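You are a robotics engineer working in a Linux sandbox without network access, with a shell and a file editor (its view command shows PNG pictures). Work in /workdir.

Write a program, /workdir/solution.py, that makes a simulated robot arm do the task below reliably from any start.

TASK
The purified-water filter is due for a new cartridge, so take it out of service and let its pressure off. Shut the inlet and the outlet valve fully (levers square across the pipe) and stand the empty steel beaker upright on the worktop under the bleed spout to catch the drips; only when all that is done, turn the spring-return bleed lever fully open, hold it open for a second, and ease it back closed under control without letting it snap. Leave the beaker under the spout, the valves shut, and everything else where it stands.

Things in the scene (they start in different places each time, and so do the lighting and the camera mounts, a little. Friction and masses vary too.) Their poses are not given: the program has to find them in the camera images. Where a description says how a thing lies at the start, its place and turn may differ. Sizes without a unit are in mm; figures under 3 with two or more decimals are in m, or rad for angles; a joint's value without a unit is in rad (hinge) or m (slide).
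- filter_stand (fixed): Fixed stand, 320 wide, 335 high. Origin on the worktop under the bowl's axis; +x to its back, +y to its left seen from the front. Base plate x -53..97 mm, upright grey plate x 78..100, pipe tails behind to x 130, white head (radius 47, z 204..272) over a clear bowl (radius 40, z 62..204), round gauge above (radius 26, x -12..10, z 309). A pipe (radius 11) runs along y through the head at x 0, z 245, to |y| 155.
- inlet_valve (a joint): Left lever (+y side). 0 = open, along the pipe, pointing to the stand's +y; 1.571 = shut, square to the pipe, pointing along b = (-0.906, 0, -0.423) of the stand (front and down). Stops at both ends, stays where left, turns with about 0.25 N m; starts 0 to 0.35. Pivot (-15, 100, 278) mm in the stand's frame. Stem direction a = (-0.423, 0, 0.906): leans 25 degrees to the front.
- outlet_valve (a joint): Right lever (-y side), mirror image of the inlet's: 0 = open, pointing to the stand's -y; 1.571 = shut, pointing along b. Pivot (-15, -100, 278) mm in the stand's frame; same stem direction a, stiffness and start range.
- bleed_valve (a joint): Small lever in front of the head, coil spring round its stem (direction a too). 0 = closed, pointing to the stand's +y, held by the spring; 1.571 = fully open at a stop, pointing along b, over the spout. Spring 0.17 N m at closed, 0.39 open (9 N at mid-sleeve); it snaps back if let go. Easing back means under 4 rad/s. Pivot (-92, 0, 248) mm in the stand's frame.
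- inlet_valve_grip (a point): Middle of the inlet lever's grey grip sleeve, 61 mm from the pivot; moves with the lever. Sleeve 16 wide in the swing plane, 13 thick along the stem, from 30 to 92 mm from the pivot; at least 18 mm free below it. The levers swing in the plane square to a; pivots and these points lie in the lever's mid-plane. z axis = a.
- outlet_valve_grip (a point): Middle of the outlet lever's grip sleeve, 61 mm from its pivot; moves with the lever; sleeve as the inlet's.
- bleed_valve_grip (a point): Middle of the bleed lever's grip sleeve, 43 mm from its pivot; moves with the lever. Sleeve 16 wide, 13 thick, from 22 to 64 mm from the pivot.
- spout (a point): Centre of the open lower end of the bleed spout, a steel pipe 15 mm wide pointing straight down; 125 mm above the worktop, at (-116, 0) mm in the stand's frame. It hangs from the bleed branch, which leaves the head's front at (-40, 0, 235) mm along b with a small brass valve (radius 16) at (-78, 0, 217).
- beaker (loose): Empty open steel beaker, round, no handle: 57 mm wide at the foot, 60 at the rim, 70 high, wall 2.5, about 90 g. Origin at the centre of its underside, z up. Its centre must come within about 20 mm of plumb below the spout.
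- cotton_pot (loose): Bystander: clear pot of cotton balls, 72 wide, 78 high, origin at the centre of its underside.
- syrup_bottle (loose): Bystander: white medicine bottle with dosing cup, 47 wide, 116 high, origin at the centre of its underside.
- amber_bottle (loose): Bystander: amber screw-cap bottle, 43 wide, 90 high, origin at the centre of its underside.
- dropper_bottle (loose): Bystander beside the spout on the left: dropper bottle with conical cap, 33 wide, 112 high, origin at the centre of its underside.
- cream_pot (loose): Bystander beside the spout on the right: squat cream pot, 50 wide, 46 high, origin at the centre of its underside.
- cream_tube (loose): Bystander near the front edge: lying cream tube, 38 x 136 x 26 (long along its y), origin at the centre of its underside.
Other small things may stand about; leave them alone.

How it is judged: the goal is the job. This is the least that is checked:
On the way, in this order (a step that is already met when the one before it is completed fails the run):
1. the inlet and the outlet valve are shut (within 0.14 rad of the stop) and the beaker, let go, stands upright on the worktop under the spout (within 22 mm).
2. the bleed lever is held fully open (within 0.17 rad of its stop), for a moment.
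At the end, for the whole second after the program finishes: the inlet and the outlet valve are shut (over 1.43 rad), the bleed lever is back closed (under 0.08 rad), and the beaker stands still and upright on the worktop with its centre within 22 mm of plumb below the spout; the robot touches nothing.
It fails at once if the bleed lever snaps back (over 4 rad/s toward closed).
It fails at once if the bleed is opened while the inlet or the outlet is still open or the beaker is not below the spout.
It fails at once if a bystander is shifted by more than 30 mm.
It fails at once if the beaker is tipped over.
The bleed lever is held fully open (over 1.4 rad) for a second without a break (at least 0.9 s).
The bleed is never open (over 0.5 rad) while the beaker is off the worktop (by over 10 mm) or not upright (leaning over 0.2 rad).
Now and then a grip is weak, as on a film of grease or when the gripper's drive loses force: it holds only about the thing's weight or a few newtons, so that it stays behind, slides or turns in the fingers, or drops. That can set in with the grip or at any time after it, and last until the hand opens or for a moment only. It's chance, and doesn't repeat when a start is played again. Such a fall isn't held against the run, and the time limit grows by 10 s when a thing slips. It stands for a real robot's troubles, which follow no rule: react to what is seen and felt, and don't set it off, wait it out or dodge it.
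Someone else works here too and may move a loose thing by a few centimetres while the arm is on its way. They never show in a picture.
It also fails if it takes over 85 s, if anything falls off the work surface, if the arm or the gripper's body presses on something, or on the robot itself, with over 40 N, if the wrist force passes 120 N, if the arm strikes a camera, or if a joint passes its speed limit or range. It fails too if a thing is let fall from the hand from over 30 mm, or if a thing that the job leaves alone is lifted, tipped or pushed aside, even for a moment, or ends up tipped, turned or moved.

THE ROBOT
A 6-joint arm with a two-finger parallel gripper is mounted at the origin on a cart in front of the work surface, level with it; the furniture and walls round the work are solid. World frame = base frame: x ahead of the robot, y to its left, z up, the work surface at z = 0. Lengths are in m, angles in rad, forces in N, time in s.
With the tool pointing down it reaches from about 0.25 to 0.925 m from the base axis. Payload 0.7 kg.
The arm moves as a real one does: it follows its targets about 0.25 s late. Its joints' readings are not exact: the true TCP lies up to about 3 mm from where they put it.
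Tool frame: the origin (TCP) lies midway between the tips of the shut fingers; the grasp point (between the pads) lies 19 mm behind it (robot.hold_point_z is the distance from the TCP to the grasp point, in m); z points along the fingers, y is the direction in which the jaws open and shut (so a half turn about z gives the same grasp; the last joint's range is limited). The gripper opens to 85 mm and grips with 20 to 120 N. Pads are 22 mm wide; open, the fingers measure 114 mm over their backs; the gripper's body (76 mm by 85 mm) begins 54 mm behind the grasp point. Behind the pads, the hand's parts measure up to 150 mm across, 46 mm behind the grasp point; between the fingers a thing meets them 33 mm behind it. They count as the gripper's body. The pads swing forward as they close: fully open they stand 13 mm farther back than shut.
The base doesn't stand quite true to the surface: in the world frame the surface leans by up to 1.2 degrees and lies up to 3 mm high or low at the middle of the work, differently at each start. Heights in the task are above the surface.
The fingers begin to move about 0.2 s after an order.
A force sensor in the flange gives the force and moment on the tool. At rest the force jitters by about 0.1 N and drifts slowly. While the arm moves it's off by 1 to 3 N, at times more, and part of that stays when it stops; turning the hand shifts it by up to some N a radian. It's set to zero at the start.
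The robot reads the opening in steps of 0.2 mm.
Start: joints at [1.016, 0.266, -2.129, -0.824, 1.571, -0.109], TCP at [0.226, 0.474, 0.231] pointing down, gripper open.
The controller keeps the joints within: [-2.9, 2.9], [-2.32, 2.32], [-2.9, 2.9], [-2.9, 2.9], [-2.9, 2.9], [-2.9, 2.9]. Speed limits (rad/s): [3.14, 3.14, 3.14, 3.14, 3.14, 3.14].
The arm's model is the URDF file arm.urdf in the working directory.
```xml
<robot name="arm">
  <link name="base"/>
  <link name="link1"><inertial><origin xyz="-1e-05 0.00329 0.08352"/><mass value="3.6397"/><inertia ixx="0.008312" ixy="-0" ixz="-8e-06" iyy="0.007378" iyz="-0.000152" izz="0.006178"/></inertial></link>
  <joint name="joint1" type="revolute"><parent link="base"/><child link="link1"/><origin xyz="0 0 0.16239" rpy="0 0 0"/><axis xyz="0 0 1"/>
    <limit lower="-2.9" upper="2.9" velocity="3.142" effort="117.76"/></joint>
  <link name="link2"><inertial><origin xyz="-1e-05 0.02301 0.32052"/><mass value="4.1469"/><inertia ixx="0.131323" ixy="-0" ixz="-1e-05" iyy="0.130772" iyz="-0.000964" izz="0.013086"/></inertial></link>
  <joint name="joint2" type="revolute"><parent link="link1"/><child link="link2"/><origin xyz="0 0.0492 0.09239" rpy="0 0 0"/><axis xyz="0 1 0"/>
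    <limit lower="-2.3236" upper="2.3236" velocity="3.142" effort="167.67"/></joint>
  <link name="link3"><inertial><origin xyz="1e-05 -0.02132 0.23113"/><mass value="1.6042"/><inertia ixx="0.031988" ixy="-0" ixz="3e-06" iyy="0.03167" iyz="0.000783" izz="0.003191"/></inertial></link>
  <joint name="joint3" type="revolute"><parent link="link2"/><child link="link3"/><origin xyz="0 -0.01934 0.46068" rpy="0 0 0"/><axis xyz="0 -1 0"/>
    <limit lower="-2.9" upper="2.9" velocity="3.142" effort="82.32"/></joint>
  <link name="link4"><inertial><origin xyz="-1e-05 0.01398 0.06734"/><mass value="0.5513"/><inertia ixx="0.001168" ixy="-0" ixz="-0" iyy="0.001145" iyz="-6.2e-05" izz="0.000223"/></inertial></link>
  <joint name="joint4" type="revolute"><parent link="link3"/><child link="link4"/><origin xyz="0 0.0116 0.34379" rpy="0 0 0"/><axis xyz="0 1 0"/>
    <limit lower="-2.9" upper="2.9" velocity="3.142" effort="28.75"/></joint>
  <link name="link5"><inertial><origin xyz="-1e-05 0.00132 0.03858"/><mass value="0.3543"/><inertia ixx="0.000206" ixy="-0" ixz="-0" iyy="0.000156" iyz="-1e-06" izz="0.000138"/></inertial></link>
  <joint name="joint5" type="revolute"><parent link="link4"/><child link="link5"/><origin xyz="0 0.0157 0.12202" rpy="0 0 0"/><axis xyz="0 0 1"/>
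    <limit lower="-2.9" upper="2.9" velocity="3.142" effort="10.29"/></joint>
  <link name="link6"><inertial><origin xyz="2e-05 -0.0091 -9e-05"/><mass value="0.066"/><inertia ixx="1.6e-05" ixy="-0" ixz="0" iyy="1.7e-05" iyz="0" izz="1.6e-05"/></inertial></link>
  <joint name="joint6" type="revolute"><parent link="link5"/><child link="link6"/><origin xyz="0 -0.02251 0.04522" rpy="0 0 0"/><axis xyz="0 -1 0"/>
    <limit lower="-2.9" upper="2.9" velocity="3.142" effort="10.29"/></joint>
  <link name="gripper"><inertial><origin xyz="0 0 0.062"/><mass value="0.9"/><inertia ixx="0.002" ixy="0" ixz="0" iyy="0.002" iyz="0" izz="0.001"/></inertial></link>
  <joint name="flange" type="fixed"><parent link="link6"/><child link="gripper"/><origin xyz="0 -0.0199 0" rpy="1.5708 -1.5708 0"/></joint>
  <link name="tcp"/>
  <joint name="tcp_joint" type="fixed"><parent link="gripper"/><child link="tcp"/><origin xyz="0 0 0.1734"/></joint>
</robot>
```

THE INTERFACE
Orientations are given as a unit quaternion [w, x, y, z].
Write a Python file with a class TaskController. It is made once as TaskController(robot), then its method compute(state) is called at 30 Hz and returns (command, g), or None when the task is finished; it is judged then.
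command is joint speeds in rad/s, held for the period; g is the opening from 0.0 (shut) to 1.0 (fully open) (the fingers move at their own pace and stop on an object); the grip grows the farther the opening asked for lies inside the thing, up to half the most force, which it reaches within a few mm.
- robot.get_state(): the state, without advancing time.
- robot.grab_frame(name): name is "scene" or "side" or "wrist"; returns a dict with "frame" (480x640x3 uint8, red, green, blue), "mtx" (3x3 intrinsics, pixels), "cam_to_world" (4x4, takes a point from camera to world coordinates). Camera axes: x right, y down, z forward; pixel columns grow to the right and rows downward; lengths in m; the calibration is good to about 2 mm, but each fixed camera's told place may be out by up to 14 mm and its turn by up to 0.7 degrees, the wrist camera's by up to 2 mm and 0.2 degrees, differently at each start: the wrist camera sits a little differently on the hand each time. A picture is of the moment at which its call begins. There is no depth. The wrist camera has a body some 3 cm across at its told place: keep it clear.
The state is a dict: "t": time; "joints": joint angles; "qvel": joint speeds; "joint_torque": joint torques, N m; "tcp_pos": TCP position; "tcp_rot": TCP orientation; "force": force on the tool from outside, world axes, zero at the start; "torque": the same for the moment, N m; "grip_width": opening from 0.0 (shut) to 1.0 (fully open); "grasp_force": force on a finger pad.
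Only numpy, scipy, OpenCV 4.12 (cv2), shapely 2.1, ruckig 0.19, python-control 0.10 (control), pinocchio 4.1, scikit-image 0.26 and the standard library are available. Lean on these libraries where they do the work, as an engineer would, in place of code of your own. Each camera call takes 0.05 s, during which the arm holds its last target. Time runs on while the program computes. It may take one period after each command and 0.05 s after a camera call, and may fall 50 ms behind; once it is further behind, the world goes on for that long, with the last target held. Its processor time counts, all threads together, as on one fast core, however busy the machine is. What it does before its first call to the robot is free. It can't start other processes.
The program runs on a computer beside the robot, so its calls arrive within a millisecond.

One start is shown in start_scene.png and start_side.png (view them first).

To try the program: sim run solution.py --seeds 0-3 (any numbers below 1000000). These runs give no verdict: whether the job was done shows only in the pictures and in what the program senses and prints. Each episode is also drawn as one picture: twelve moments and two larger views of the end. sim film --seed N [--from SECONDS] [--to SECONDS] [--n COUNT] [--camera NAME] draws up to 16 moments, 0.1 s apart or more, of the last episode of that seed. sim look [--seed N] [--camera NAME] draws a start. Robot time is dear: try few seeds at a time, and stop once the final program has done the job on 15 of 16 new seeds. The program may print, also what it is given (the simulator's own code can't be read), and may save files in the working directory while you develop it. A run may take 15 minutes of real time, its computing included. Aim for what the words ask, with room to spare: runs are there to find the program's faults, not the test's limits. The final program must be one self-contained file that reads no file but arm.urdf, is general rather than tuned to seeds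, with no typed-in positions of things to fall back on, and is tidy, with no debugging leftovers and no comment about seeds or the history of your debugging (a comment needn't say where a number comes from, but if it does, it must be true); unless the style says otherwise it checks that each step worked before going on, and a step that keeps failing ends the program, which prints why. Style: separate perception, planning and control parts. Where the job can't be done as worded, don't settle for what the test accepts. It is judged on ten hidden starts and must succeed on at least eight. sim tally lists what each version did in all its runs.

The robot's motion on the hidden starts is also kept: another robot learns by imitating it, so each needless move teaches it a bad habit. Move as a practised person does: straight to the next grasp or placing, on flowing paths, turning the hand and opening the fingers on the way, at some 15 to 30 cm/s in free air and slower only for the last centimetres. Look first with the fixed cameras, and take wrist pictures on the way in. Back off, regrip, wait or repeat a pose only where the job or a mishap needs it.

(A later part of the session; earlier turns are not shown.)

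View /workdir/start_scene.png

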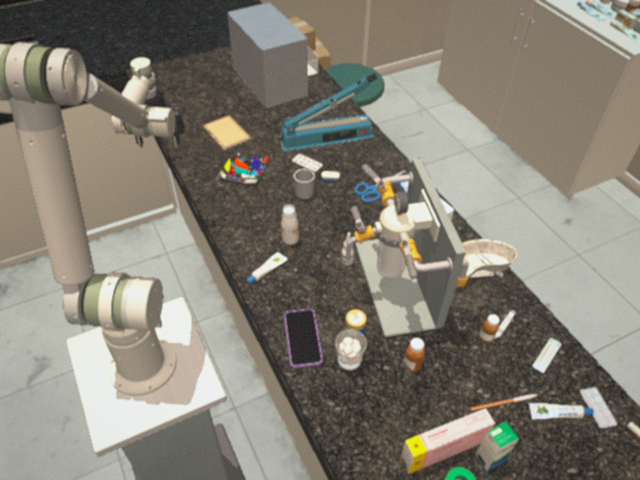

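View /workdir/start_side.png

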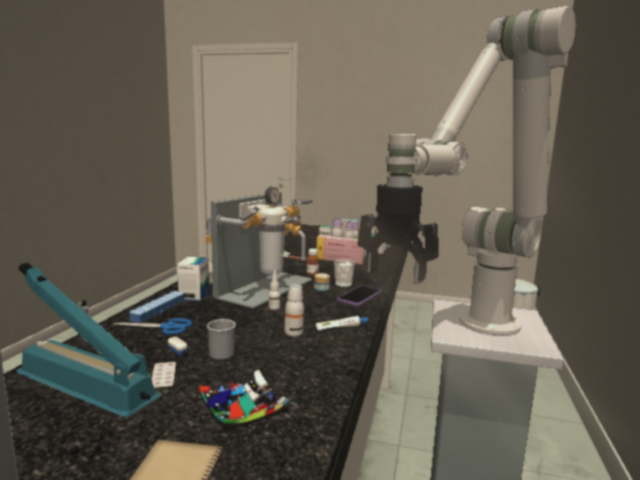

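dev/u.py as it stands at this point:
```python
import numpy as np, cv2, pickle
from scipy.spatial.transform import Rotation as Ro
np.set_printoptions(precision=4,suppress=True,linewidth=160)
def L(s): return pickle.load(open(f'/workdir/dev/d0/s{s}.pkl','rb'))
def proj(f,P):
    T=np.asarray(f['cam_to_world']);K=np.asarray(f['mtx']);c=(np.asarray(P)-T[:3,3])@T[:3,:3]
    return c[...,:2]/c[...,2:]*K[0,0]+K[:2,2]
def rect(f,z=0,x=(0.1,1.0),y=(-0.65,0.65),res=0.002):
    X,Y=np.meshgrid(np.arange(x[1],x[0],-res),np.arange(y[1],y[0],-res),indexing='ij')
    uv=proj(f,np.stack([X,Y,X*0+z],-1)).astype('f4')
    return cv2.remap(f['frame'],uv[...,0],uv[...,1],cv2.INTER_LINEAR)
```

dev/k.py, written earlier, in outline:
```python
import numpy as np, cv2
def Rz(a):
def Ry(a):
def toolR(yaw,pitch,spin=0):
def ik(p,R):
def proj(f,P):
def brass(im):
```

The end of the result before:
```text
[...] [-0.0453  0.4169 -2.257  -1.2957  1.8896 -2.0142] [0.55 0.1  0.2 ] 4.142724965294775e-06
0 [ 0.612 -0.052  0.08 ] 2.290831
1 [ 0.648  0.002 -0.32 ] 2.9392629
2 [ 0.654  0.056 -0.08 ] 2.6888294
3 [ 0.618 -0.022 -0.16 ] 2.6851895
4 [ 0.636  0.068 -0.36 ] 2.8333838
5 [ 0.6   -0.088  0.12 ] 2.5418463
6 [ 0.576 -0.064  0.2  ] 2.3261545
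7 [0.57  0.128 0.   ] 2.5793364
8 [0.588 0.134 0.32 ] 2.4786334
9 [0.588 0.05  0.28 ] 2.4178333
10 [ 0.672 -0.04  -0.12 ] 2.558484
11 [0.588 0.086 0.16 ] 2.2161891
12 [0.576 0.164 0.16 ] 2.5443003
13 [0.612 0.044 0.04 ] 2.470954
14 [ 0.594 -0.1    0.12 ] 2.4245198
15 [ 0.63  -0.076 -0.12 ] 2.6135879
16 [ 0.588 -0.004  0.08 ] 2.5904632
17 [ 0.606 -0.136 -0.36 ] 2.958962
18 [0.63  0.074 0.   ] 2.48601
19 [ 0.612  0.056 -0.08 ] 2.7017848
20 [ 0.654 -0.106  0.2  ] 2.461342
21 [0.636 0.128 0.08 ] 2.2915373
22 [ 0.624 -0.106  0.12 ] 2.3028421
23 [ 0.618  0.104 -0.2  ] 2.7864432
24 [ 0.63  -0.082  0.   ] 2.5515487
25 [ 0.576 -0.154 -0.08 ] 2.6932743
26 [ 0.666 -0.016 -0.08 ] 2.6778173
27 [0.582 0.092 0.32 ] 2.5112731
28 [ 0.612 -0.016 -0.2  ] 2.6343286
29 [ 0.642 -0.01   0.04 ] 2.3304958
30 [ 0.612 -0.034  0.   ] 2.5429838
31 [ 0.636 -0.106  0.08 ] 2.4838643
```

```bash
cd /workdir; mkdir -p dev/d1; cat dev/k.py > dev/probe1.py; cat >> dev/probe1.py <<'E'
import pickle,hashlib
from scipy.interpolate import CubicSpline
class TaskController:
    def __init__(s,r): s.r=r; s.g=s.run(); s.log=[]; s.fr=[]
    def compute(s,st):
        s.st=st; return next(s.g,None)
    def run(s):
        d={c:s.r.grab_frame(c) for c in('scene','side')}
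        (x,y,yaw),_=coarse(d); o=np.array([x,y,0]);Rs=Rz(yaw)
        a=np.array([-.423,0,.906]);b=np.array([-.906,0,-.423]);Y=np.array([0,1.,0])
        R=toolR(yaw,np.radians(65))
        def P(side,ang,h): return o+Rs@(np.array([-.015,.1*side,.278])+.065*(np.cos(ang)*Y*side+np.sin(ang)*b)+h*a)
        q0=np.array(s.st['joints'])
        qs=[q0,ik(np.array([.42,.36,.36]),toolR((1.12+yaw)/2,1.35)),ik(P(1,-.35,.07),R),ik(P(1,1.2,.05),R),ik(P(0,1.2,.10),R),ik(P(-1,-.35,.07),R),ik(P(-1,1.2,.05),R),
            ik(np.array([.45,-.25,.26]),toolR(.5,.9)),ik(np.array([.42,-.2,.2]),toolR(.7,.7))]
        cs=CubicSpline([0,1.4,3,4.3,5.5,6.7,8,9.6,11],qs,bc_type='clamped')
        t0=s.r.get_state()['t'];qc=q0.copy();nx=0.2
        while True:
            t=s.r.get_state()['t']-t0
            if t>11.8: break
            if t>nx:
                st=s.r.get_state();f=s.r.grab_frame('wrist');f['st']=st;s.fr.append(f);nx=t+.4
                t=s.r.get_state()['t']-t0
            v=(cs(min(t+1/30,11))-qc)*30; v=v.clip(-2.5,2.5)
            s.log.append((s.r.get_state(),qc.copy(),v)); qc=qc+v/30
            yield v,(0. if t<8 else .95)
        d['end']={c:s.r.grab_frame(c) for c in('scene','side')};d['endst']=s.st
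        d['w']=s.fr;d['log']=s.log;d['coarse']=(x,y,yaw)
        h=hashlib.md5(np.asarray(d['scene']['cam_to_world']).tobytes()).hexdigest()[:6]
        pickle.dump(d,open(f'dev/d1/{h}.pkl','wb'));print('H',h)
E
cat > dev/ren.py <<'E'
import re,os,sys
t=open(sys.argv[1]).read()
for blk in re.split(r'(?m)^seed ',t)[1:]:
    s=int(blk.split(':')[0]);m=re.search(r'H (\w{6})',blk)
    if m: os.rename(f'{sys.argv[2]}/{m[1]}.pkl',f'{sys.argv[2]}/s{s}.pkl')
E
for s in 3 8; do sim run dev/probe1.py --seeds $s | tee dev/l.log; python3 dev/ren.py dev/l.log dev/d1; done
cd dev; python3 - <<'E'
from u import *
d=pickle.load(open('d1/s3.pkl','rb'));w=[cv2.resize(f['frame'][...,::-1],(400,300),interpolation=cv2.INTER_AREA) for f in d['w']][:25]
print(len(d['w']))
cv2.imwrite('m.png',np.vstack([np.hstack(w[i*5:i*5+5]) for i in range(5)]))
E
```

View /workdir/dev/m.png

```text
seed 3: ran (13.51 s, 0.17 s of it while the program computed)
  peaks (forces smoothed over 0.04 s; joint_speed as a share of its limit): {'wrist_N': 0.69, 'joint_speed': 0.26}; upsets: ['beaker was moved 25 mm at 8.8 s']
  printed:
    H 9cd5dd
seed 3 drawn, picture: /workdir/pics/film_33_3.png
1 run
seed 8: ran (13.5 s, 0.17 s of it while the program computed)
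  peaks (forces smoothed over 0.04 s; joint_speed as a share of its limit): {'wrist_N': 0.67, 'joint_speed': 0.2}
  printed:
    H 1da976
seed 8 drawn, picture: /workdir/pics/film_34_8.png
1 run
28
Traceback (most recent call last):
  File "/workdir/dev/ren.py", line 4, in <module>
    s=int(blk.split(':')[0]);m=re.search(r'H (\w{6})',blk)
ValueError: invalid literal for int() with base 10: '3 drawn, picture'
Traceback (most recent call last):
  File "/workdir/dev/ren.py", line 4, in <module>
    s=int(blk.split(':')[0]);m=re.search(r'H (\w{6})',blk)
ValueError: invalid literal for int() with base 10: '8 drawn, picture'
```

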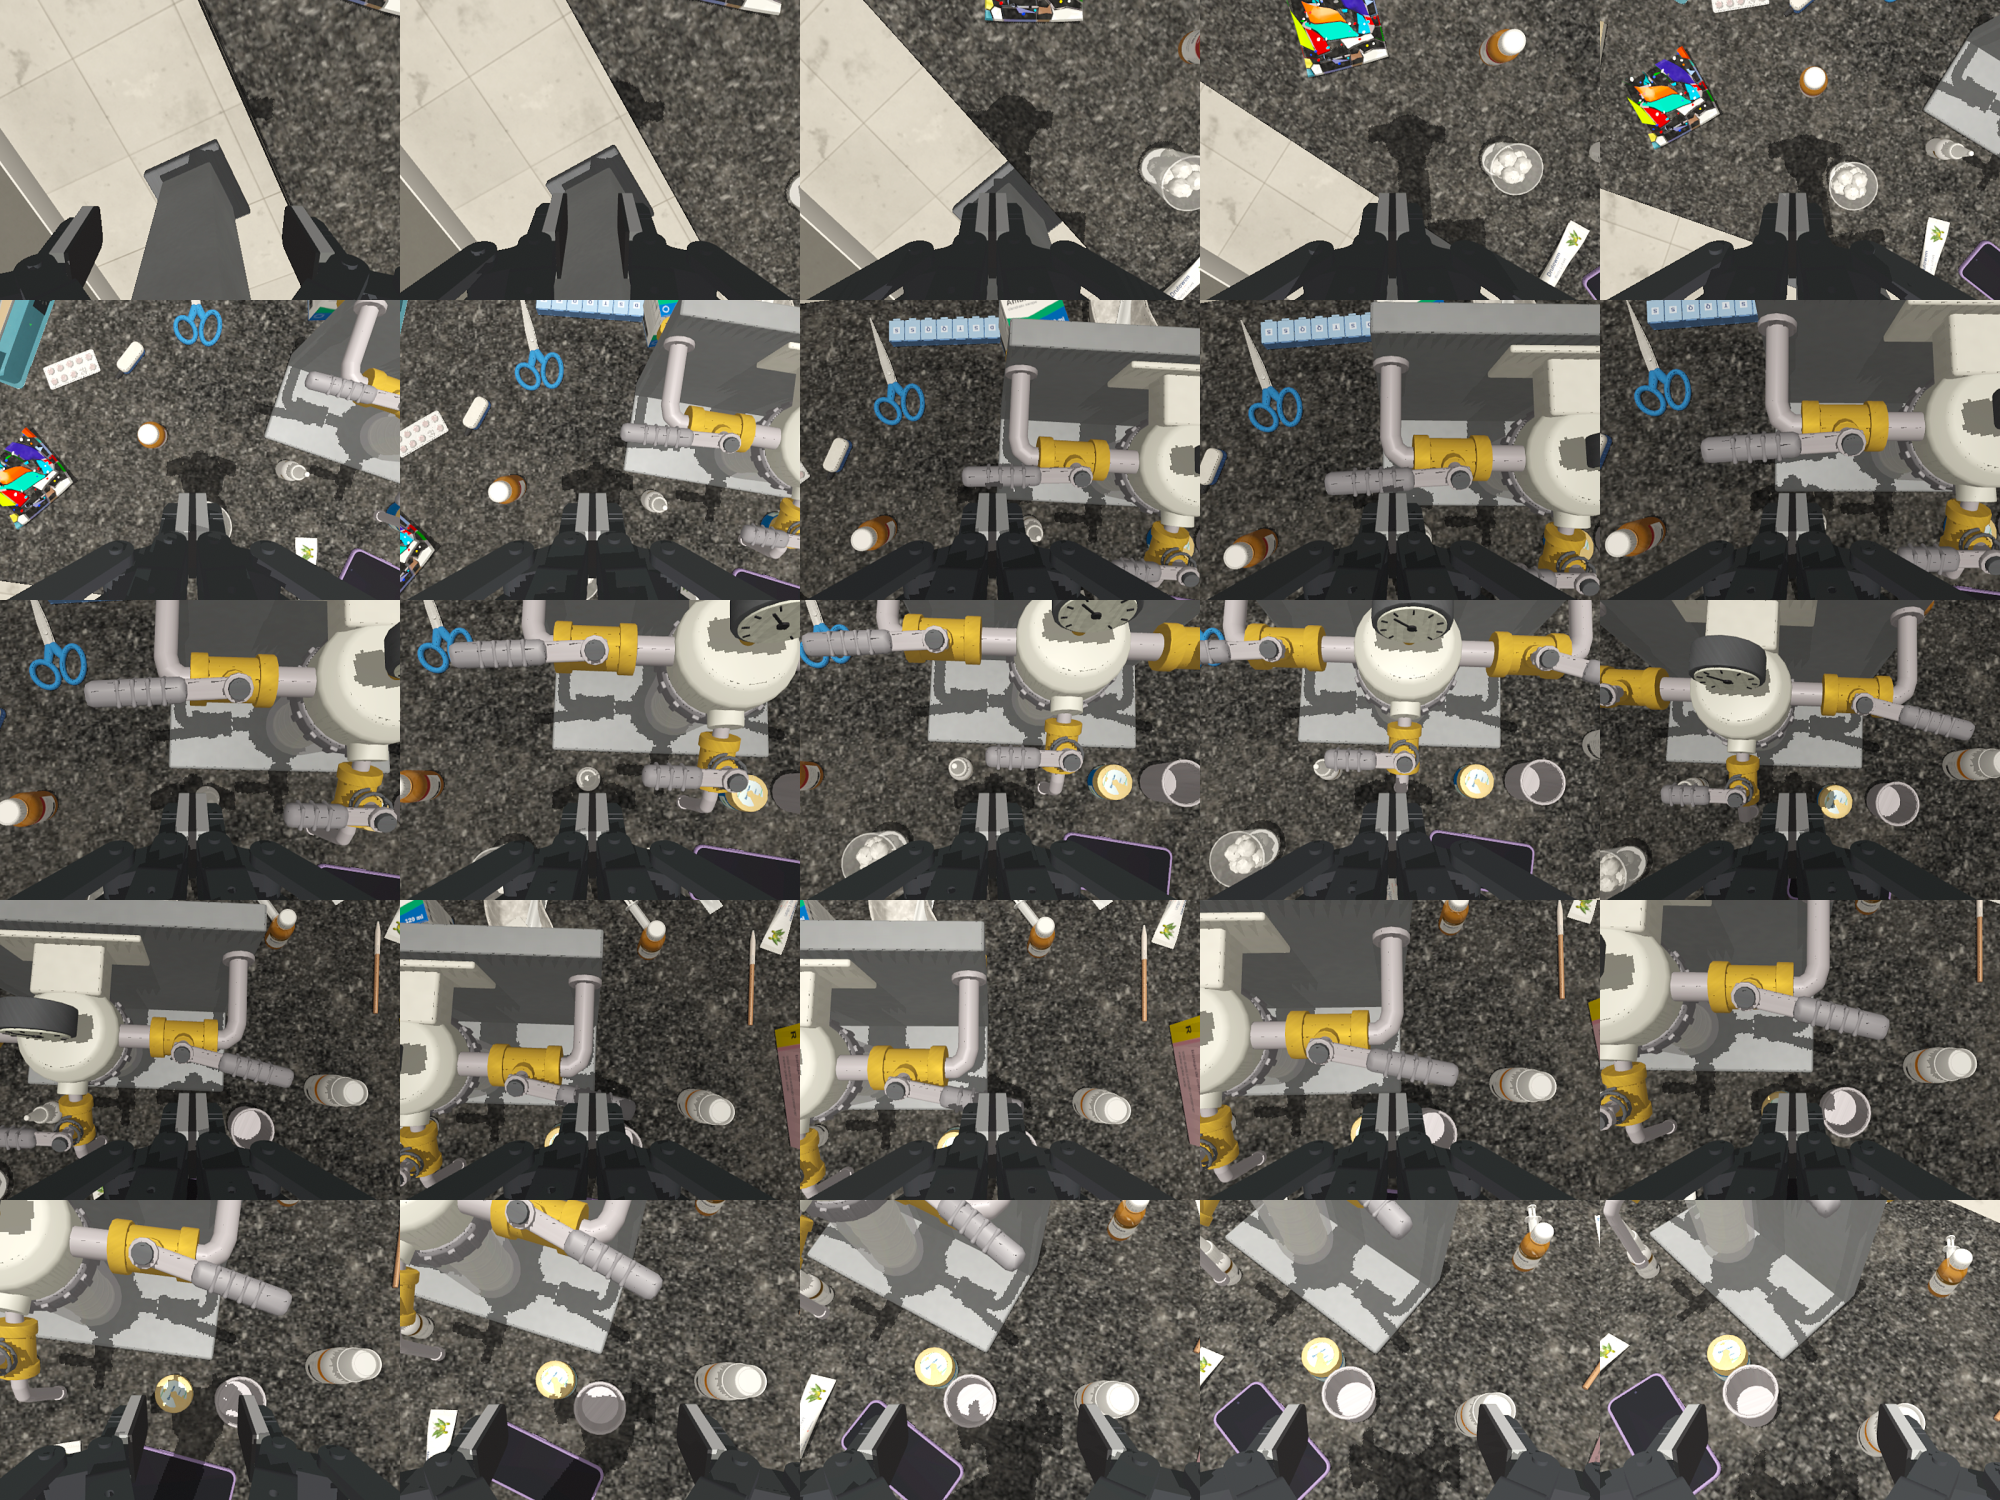

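```bash
cd /workdir/dev; sed -i "s/r'(?m)^seed '/r'(?m)^seed (?=\\\\d+:)'/" ren.py; ls d1; python3 - <<'E'
from u import *
from k import Rz
d=pickle.load(open('d1/s3.pkl','rb'))
w=[cv2.resize(d['w'][i]['frame'][...,::-1],None,fx=1.5,fy=1.5,interpolation=cv2.INTER_CUBIC) for i in (7,10,13,19)]
cv2.imwrite('m.png',np.vstack([np.hstack(w[:2]),np.hstack(w[2:])]))
lg=d['log'];t=np.array([l[0]['t'] for l in lg]);q=np.array([l[0]['joints'] for l in lg]);qc=np.array([l[1] for l in lg]);qv=np.array([l[0]['qvel'] for l in lg]);v=np.array([l[2] for l in lg])
for i in range(20,62): print(round(t[i],3),qc[i,0].round(4),q[i,0].round(4),v[i,0].round(3),qv[i,0].round(3),lg[i][0]['force'],lg[i][0]['grip_width'])
print(q[-1]-qc[-1])
for lag in (.15,.2,.225,.25,.275,.3): print(lag,np.array([np.std(np.interp(t-lag,t,qc[:,j])-q[:,j]) for j in range(6)]))
print([ (round(l[0]['t'],2),round(l[0]['grip_width'],3)) for l in lg[:30]])
for f in d['w'][::3]:
    st=f['st'];T=np.eye(4);T[:3,:3]=Ro.from_quat(st['tcp_rot'],scalar_first=True).as_matrix();T[:3,3]=st['tcp_pos']
    print((np.linalg.inv(T)@f['cam_to_world'])[:3,3],st['force'])
E
```

View /workdir/dev/m.png

View /workdir/pics/film_33_3.png

```text
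s3.pkl
s8.pkl
0.933 0.8635 0.9365 -0.35 -0.241 [-0.7428 -0.3419 -1.1535] 0.024754098360655737
0.967 0.8518 0.9279 -0.358 -0.272 [-1.1639  0.741  -1.9396] 0.0017681498829039814
1.0 0.8399 0.9184 -0.364 -0.297 [-0.6966  0.3824 -1.7778] 0.0
1.033 0.8277 0.9083 -0.371 -0.313 [-0.8361  0.6434 -2.9936] 0.0
1.067 0.8154 0.8976 -0.378 -0.325 [-0.1477  0.3508 -2.1184] 0.0
1.1 0.8028 0.8866 -0.382 -0.333 [ 0.4759  0.2539 -1.4258] 0.0
1.133 0.79 0.8753 -0.387 -0.341 [ 0.1235  0.6867 -1.8586] 0.0
1.167 0.7771 0.8639 -0.392 -0.348 [ 0.0215  1.1276 -1.5769] 0.0
1.25 0.764 0.8343 -0.993 -0.362 [-1.0344 -0.6988 -0.0987] 0.0
1.283 0.7309 0.8222 -0.401 -0.359 [ 0.7517 -0.7733 -1.2855] 0.0
1.317 0.7176 0.8106 -0.404 -0.331 [-0.1076 -0.6411  0.0651] 0.0
1.35 0.7041 0.7995 -0.404 -0.34 [-1.0403 -1.2267  1.0545] 0.0
1.383 0.6906 0.7877 -0.404 -0.371 [-1.0233 -0.8159  0.4007] 0.0
1.417 0.6772 0.775 -0.405 -0.392 [ 0.6897 -0.3178 -0.9013] 0.0
1.45 0.6637 0.7617 -0.403 -0.403 [ 1.5867 -1.0327 -0.2125] 0.0
1.483 0.6502 0.7481 -0.402 -0.408 [ 1.3654 -0.6527 -2.2875] 0.0
1.517 0.6368 0.7345 -0.401 -0.41 [-1.1663 -1.965  -1.965 ] 0.0
1.55 0.6235 0.7208 -0.397 -0.41 [ 0.4646 -2.5401 -1.1481] 0.0
1.583 0.6102 0.7072 -0.394 -0.409 [-1.8294 -1.1744  0.7399] 0.0
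1.667 0.5971 0.6732 -0.974 -0.407 [-1.4485 -0.272  -0.3478] 0.0
1.7 0.5646 0.6598 -0.383 -0.393 [ 0.8497 -0.757   1.6847] 0.0
1.733 0.5518 0.6472 -0.379 -0.36 [ 2.8821 -2.5885  1.4537] 0.0
1.767 0.5392 0.6353 -0.377 -0.362 [ 0.1583 -1.0803  0.9825] 0.0
1.8 0.5266 0.6229 -0.372 -0.384 [ 0.0436 -1.4254 -0.9046] 0.0
1.833 0.5143 0.6098 -0.368 -0.399 [-0.4409 -2.9004 -0.3237] 0.0
1.867 0.502 0.5965 -0.365 -0.403 [ 0.5167 -1.5128 -1.6272] 0.0
1.9 0.4899 0.583 -0.359 -0.402 [-0.0766 -2.0842 -2.4614] 0.0
1.933 0.4779 0.5697 -0.355 -0.399 [ 0.4514 -2.8065 -0.6879] 0.0
1.967 0.4661 0.5564 -0.351 -0.394 [ 1.1098 -2.0349 -0.8734] 0.0
2.0 0.4544 0.5434 -0.345 -0.388 [-0.6511 -0.3687  0.6557] 0.0
2.083 0.4429 0.5117 -0.842 -0.373 [-1.4594 -0.146   0.1447] 0.0
2.117 0.4148 0.4994 -0.328 -0.36 [-1.3638 -2.0692  0.8935] 0.0
2.15 0.4039 0.4879 -0.322 -0.326 [-0.8283 -1.117   1.0246] 0.0
2.183 0.3931 0.4772 -0.316 -0.325 [-0.551  -0.691  -1.1256] 0.0
2.217 0.3826 0.4661 -0.311 -0.341 [-0.3112 -0.3418  0.3   ] 0.0
2.25 0.3722 0.4546 -0.305 -0.35 [ 0.6464 -0.6454  0.1969] 0.0
2.283 0.3621 0.4428 -0.299 -0.353 [ 0.9562 -0.6572  0.0378] 0.0
2.317 0.3521 0.4311 -0.293 -0.349 [ 1.3729 -1.8807 -1.0681] 0.0
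2.35 0.3423 0.4196 -0.286 -0.344 [ 0.8178  0.4373 -0.4622] 0.0
2.383 0.3328 0.4082 -0.279 -0.336 [-0.9629 -0.1512  1.4548] 0.0
2.417 0.3235 0.3971 -0.274 -0.329 [-0.5147 -2.0519  2.2386] 0.0
2.5 0.3144 0.3705 -0.652 -0.311 [-0.2588 -2.191  -0.4016] 0.0
[-0.     -0.0006  0.0005 -0.0004 -0.      0.    ]
0.15 [0.0142 0.0117 0.0134 0.0139 0.0126 0.0254]
0.2 [0.0075 0.0067 0.0071 0.0073 0.0061 0.012 ]
0.225 [0.0048 0.0045 0.0043 0.0044 0.0033 0.0064]
0.25 [0.0044 0.0031 0.0033 0.0032 0.0029 0.0062]
0.275 [0.0068 0.0037 0.0051 0.0052 0.0055 0.0119]
0.3 [0.0102 0.0057 0.0081 0.0084 0.0088 0.0187]
[(0.17, 1.001), (0.2, 1.001), (0.23, 1.001), (0.27, 1.001), (0.3, 1.001), (0.33, 1.001), (0.42, 0.935), (0.45, 0.884), (0.48, 0.831), (0.52, 0.776), (0.55, 0.72), (0.58, 0.663), (0.62, 0.605), (0.65, 0.545), (0.68, 0.484), (0.72, 0.423), (0.75, 0.361), (0.83, 0.205), (0.87, 0.143), (0.9, 0.083), (0.93, 0.025), (0.97, 0.002), (1.0, 0.0), (1.03, 0.0), (1.07, 0.0), (1.1, 0.0), (1.13, 0.0), (1.17, 0.0), (1.25, 0.0), (1.28, 0.0)]
[ 0.0786  0.0008 -0.1425] [-0.0206  0.1908  0.0285]
[ 0.0786  0.0008 -0.1425] [-0.6751 -0.52    0.6942]
[ 0.0786  0.0008 -0.1425] [ 0.6305 -1.8642 -0.9314]
[ 0.0786  0.0008 -0.1425] [ 0.7391 -2.0844  0.252 ]
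[ 0.0786  0.0008 -0.1425] [ 1.0709 -1.115   0.1995]
[ 0.0786  0.0008 -0.1425] [ 0.5882 -0.408   0.9638]
[ 0.0786  0.0008 -0.1425] [ 0.0913 -2.799   0.3413]
[ 0.0786  0.0008 -0.1425] [ 1.6965 -1.4387 -0.4991]
[ 0.0786  0.0008 -0.1425] [-1.8995 -0.4365 -0.774 ]
[ 0.0786  0.0008 -0.1425] [-0.5252 -1.2645 -0.1301]
```

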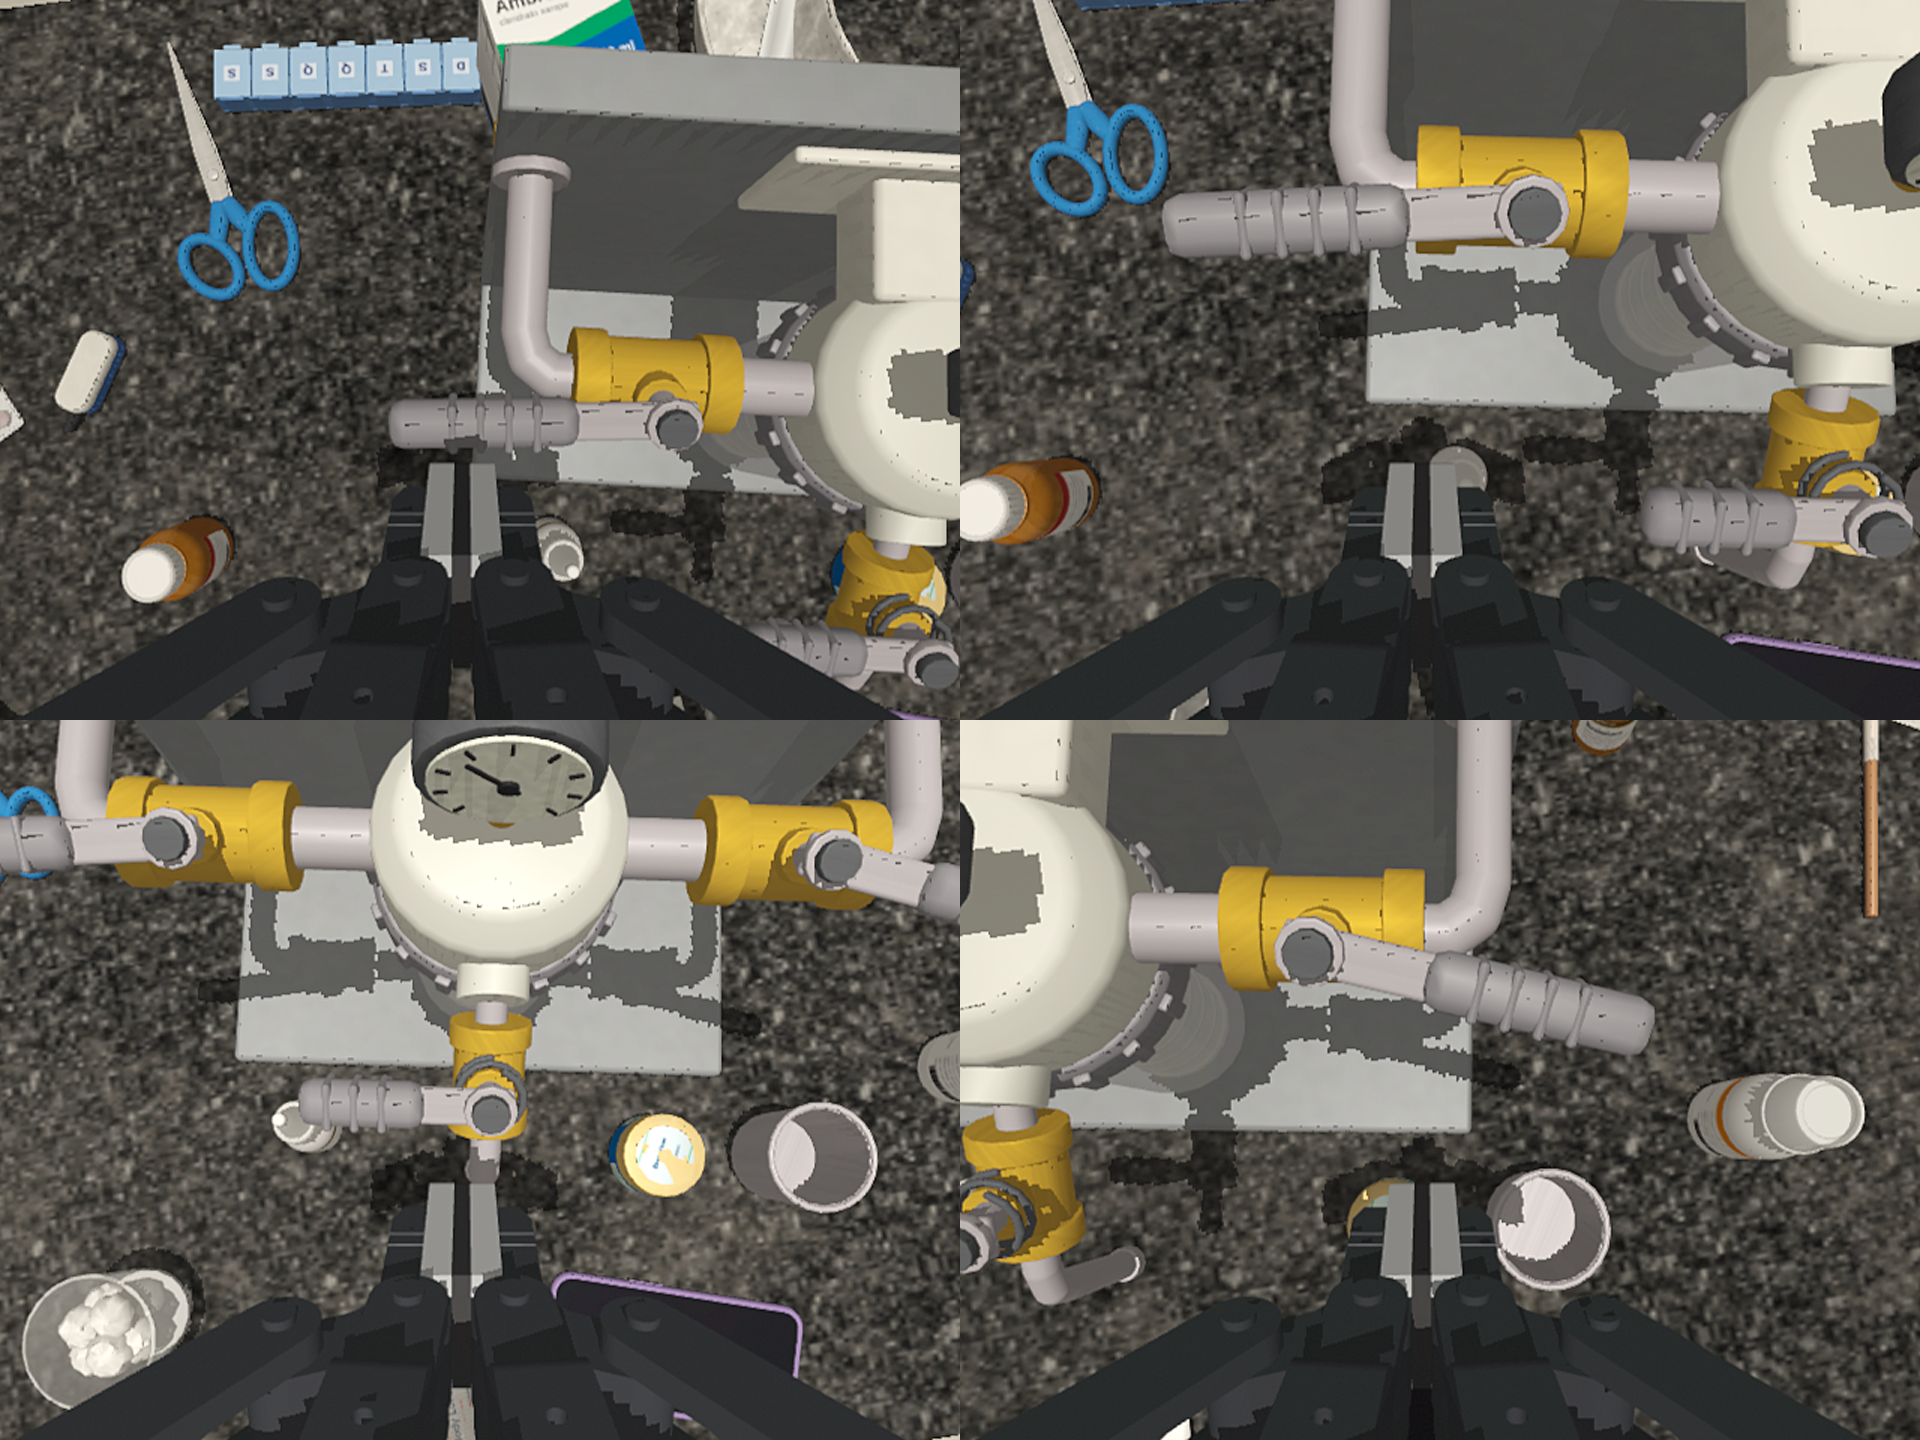

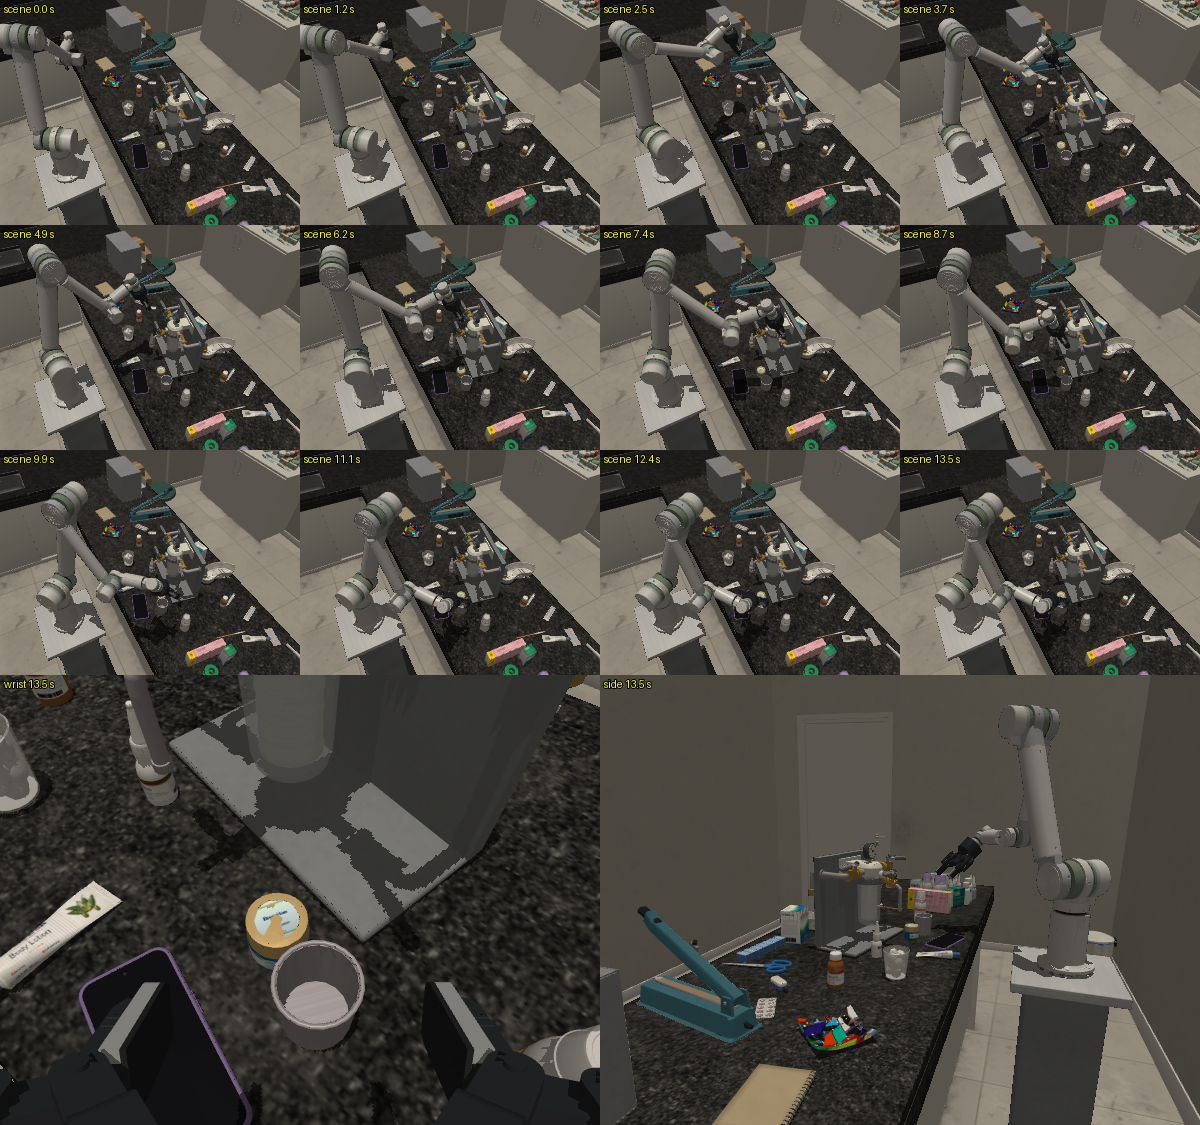

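```bash
cd /workdir/dev; python3 - <<'E'
from u import *
from k import *
import pinocchio as pin
m=pin.buildModelFromUrdf('../arm.urdf');D=m.createData()
CAP=[(1,(0,0,-.16),(0,0,.09),.06),(1,(0,-.03,.092),(0,.12,.092),.06),(2,(0,.06,0),(0,.06,.46),.046),(2,(0,-.05,.46),(0,.075,.46),.052),
(3,(0,-.04,.0),(0,-.04,.344),.026),(3,(0,-.045,.344),(0,.045,.344),.033),(4,(0,.0157,0),(0,.0157,.13),.031),(5,(0,0,0),(0,0,.045),.027),(5,(0,.03,.045),(0,-.04,.045),.027)]
o=[]
for s in (3,8):
  d=pickle.load(open(f'd1/s{s}.pkl','rb'))
  for fr,q in ((d,d['log'][0][0]['joints']),(d['end'],d['endst']['joints'])):
    pin.forwardKinematics(m,D,q)
    for c in ('scene','side'):
        f=fr[c];im=cv2.resize(f['frame'][...,::-1],None,fx=2,fy=2,interpolation=cv2.INTER_CUBIC)
        for j,a,b,r in CAP:
            T=D.oMi[j];P=np.array([T.act(np.array(a,float)),T.act(np.array(b,float))]);uv=proj(f,P)*2
            mk=np.zeros(im.shape[:2],'u1');pts=[]
            for p,u in zip(P,uv):
                rr=r*f['mtx'][0,0]*2/((p-f['cam_to_world'][:3,3])@f['cam_to_world'][:3,2]);pts+=list(cv2.ellipse2Poly((int(u[0]),int(u[1])),(int(rr),int(rr)),0,0,360,15))
            cv2.polylines(im,[cv2.convexHull(np.array(pts))],True,(0,0,255),1)
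        o.append(im[:,:800] if c=='scene' else im[:,480:])
cv2.imwrite('m.png',np.vstack([np.hstack(o[:2]),np.hstack(o[2:4])]))
for pitch in (35,40,45):
  for r,z in ((.45,.057),(.5,.057),(.55,.057),(.45,.12),(.45,.2),(.4,.12)):
    row=[]
    for psi in (-120,-90,-75,-60,-45,-30,0,15,30,45,60,90,120):
        R=toolR(np.radians(psi),np.radians(pitch));q=ik(np.array([r,0,z])+.019*R[:,2],R);pin.forwardKinematics(m,D,q)
        row.append(f'{q[3]:5.2f}/{D.oMi[4].translation[2]*1000:3.0f}')
    print(pitch,r,z,' '.join(row))
E
```

View /workdir/dev/m.png

```text
35 0.45 0.057 -0.48/281 -1.34/220 -2.02/163 -2.62/104 -3.02/ 63 -3.26/ 42 -3.45/ 34 -3.38/ 42 -3.18/ 64 -2.82/105 -2.19/166 -0.91/260 -0.32/294
35 0.5 0.057 -0.39/280 -1.24/216 -1.88/157 -2.45/ 99 -2.82/ 61 -3.06/ 42 -3.22/ 34 -3.16/ 41 -2.97/ 59 -2.64/ 95 -2.08/153 -0.86/254 -0.24/292
35 0.55 0.057 -0.30/279 -1.15/212 -1.76/153 -2.29/ 96 -2.65/ 60 -2.87/ 42 -3.03/ 33 -2.97/ 39 -2.79/ 56 -2.48/ 88 -1.98/142 -0.80/249 -0.15/291
35 0.45 0.12 -0.32/344 -1.14/283 -1.84/226 -2.51/167 -2.95/126 -3.23/105 -3.43/ 97 -3.36/105 -3.14/127 -2.72/168 -1.99/229 -0.71/323 -0.16/357
35 0.45 0.2 -0.09/424 -0.86/363 -1.53/306 -2.25/247 -2.76/206 -3.07/185 -3.31/177 -3.22/185 -2.96/207 -2.42/248 -1.62/309 -0.43/403  0.07/437
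35 0.4 0.12 -0.39/346 -1.21/289 -1.97/233 -2.73/172 -3.22/129 -3.51/106 -3.75/ 97 -3.69/108 -3.48/134 -3.01/183 -2.09/246 -0.73/329 -0.22/358
40 0.45 0.057 -0.62/282 -1.43/222 -2.02/173 -2.56/123 -2.94/ 86 -3.19/ 65 -3.36/ 56 -3.29/ 65 -3.10/ 86 -2.75/124 -2.19/175 -1.04/260 -0.45/296
40 0.5 0.057 -0.52/281 -1.32/219 -1.87/169 -2.38/120 -2.73/ 85 -2.97/ 65 -3.13/ 56 -3.06/ 64 -2.88/ 82 -2.55/116 -2.06/164 -0.97/254 -0.37/295
40 0.55 0.057 -0.43/280 -1.22/216 -1.75/165 -2.22/117 -2.56/ 84 -2.78/ 65 -2.93/ 56 -2.86/ 63 -2.69/ 79 -2.39/110 -1.94/156 -0.90/249 -0.28/293
40 0.45 0.12 -0.44/345 -1.23/285 -1.83/236 -2.42/186 -2.85/149 -3.13/128 -3.33/119 -3.25/128 -3.03/149 -2.62/187 -1.98/238 -0.83/323 -0.28/359
40 0.45 0.2 -0.21/425 -0.93/365 -1.51/316 -2.13/266 -2.61/229 -2.93/208 -3.17/199 -3.07/208 -2.79/229 -2.28/267 -1.60/318 -0.54/403 -0.04/439
40 0.4 0.12 -0.52/346 -1.31/290 -1.98/241 -2.66/190 -3.14/151 -3.44/129 -3.68/120 -3.62/131 -3.40/156 -2.92/199 -2.10/251 -0.85/329 -0.33/361
45 0.45 0.057 -0.75/282 -1.50/225 -2.01/183 -2.50/141 -2.85/108 -3.09/ 88 -3.27/ 79 -3.20/ 88 -3.01/108 -2.67/141 -2.17/184 -1.15/260 -0.58/297
45 0.5 0.057 -0.65/281 -1.38/223 -1.86/180 -2.30/138 -2.64/107 -2.86/ 88 -3.02/ 79 -2.95/ 86 -2.77/104 -2.47/135 -2.02/176 -1.07/255 -0.49/295
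45 0.55 0.057 -0.55/281 -1.27/220 -1.72/177 -2.14/136 -2.46/106 -2.67/ 88 -2.81/ 78 -2.75/ 85 -2.58/102 -2.30/130 -1.90/170 -1.00/250 -0.41/294
45 0.45 0.12 -0.56/345 -1.29/288 -1.81/246 -2.33/204 -2.74/171 -3.01/151 -3.21/142 -3.13/151 -2.91/171 -2.51/204 -1.95/247 -0.93/323 -0.40/360
45 0.45 0.2 -0.32/425 -0.99/368 -1.49/326 -2.02/284 -2.46/251 -2.76/231 -2.99/222 -2.88/231 -2.61/251 -2.14/284 -1.56/327 -0.63/403 -0.15/440
45 0.4 0.12 -0.64/346 -1.39/292 -1.97/250 -2.58/207 -3.04/172 -3.35/151 -3.59/142 -3.53/153 -3.30/177 -2.82/213 -2.09/257 -0.97/328 -0.45/362
```

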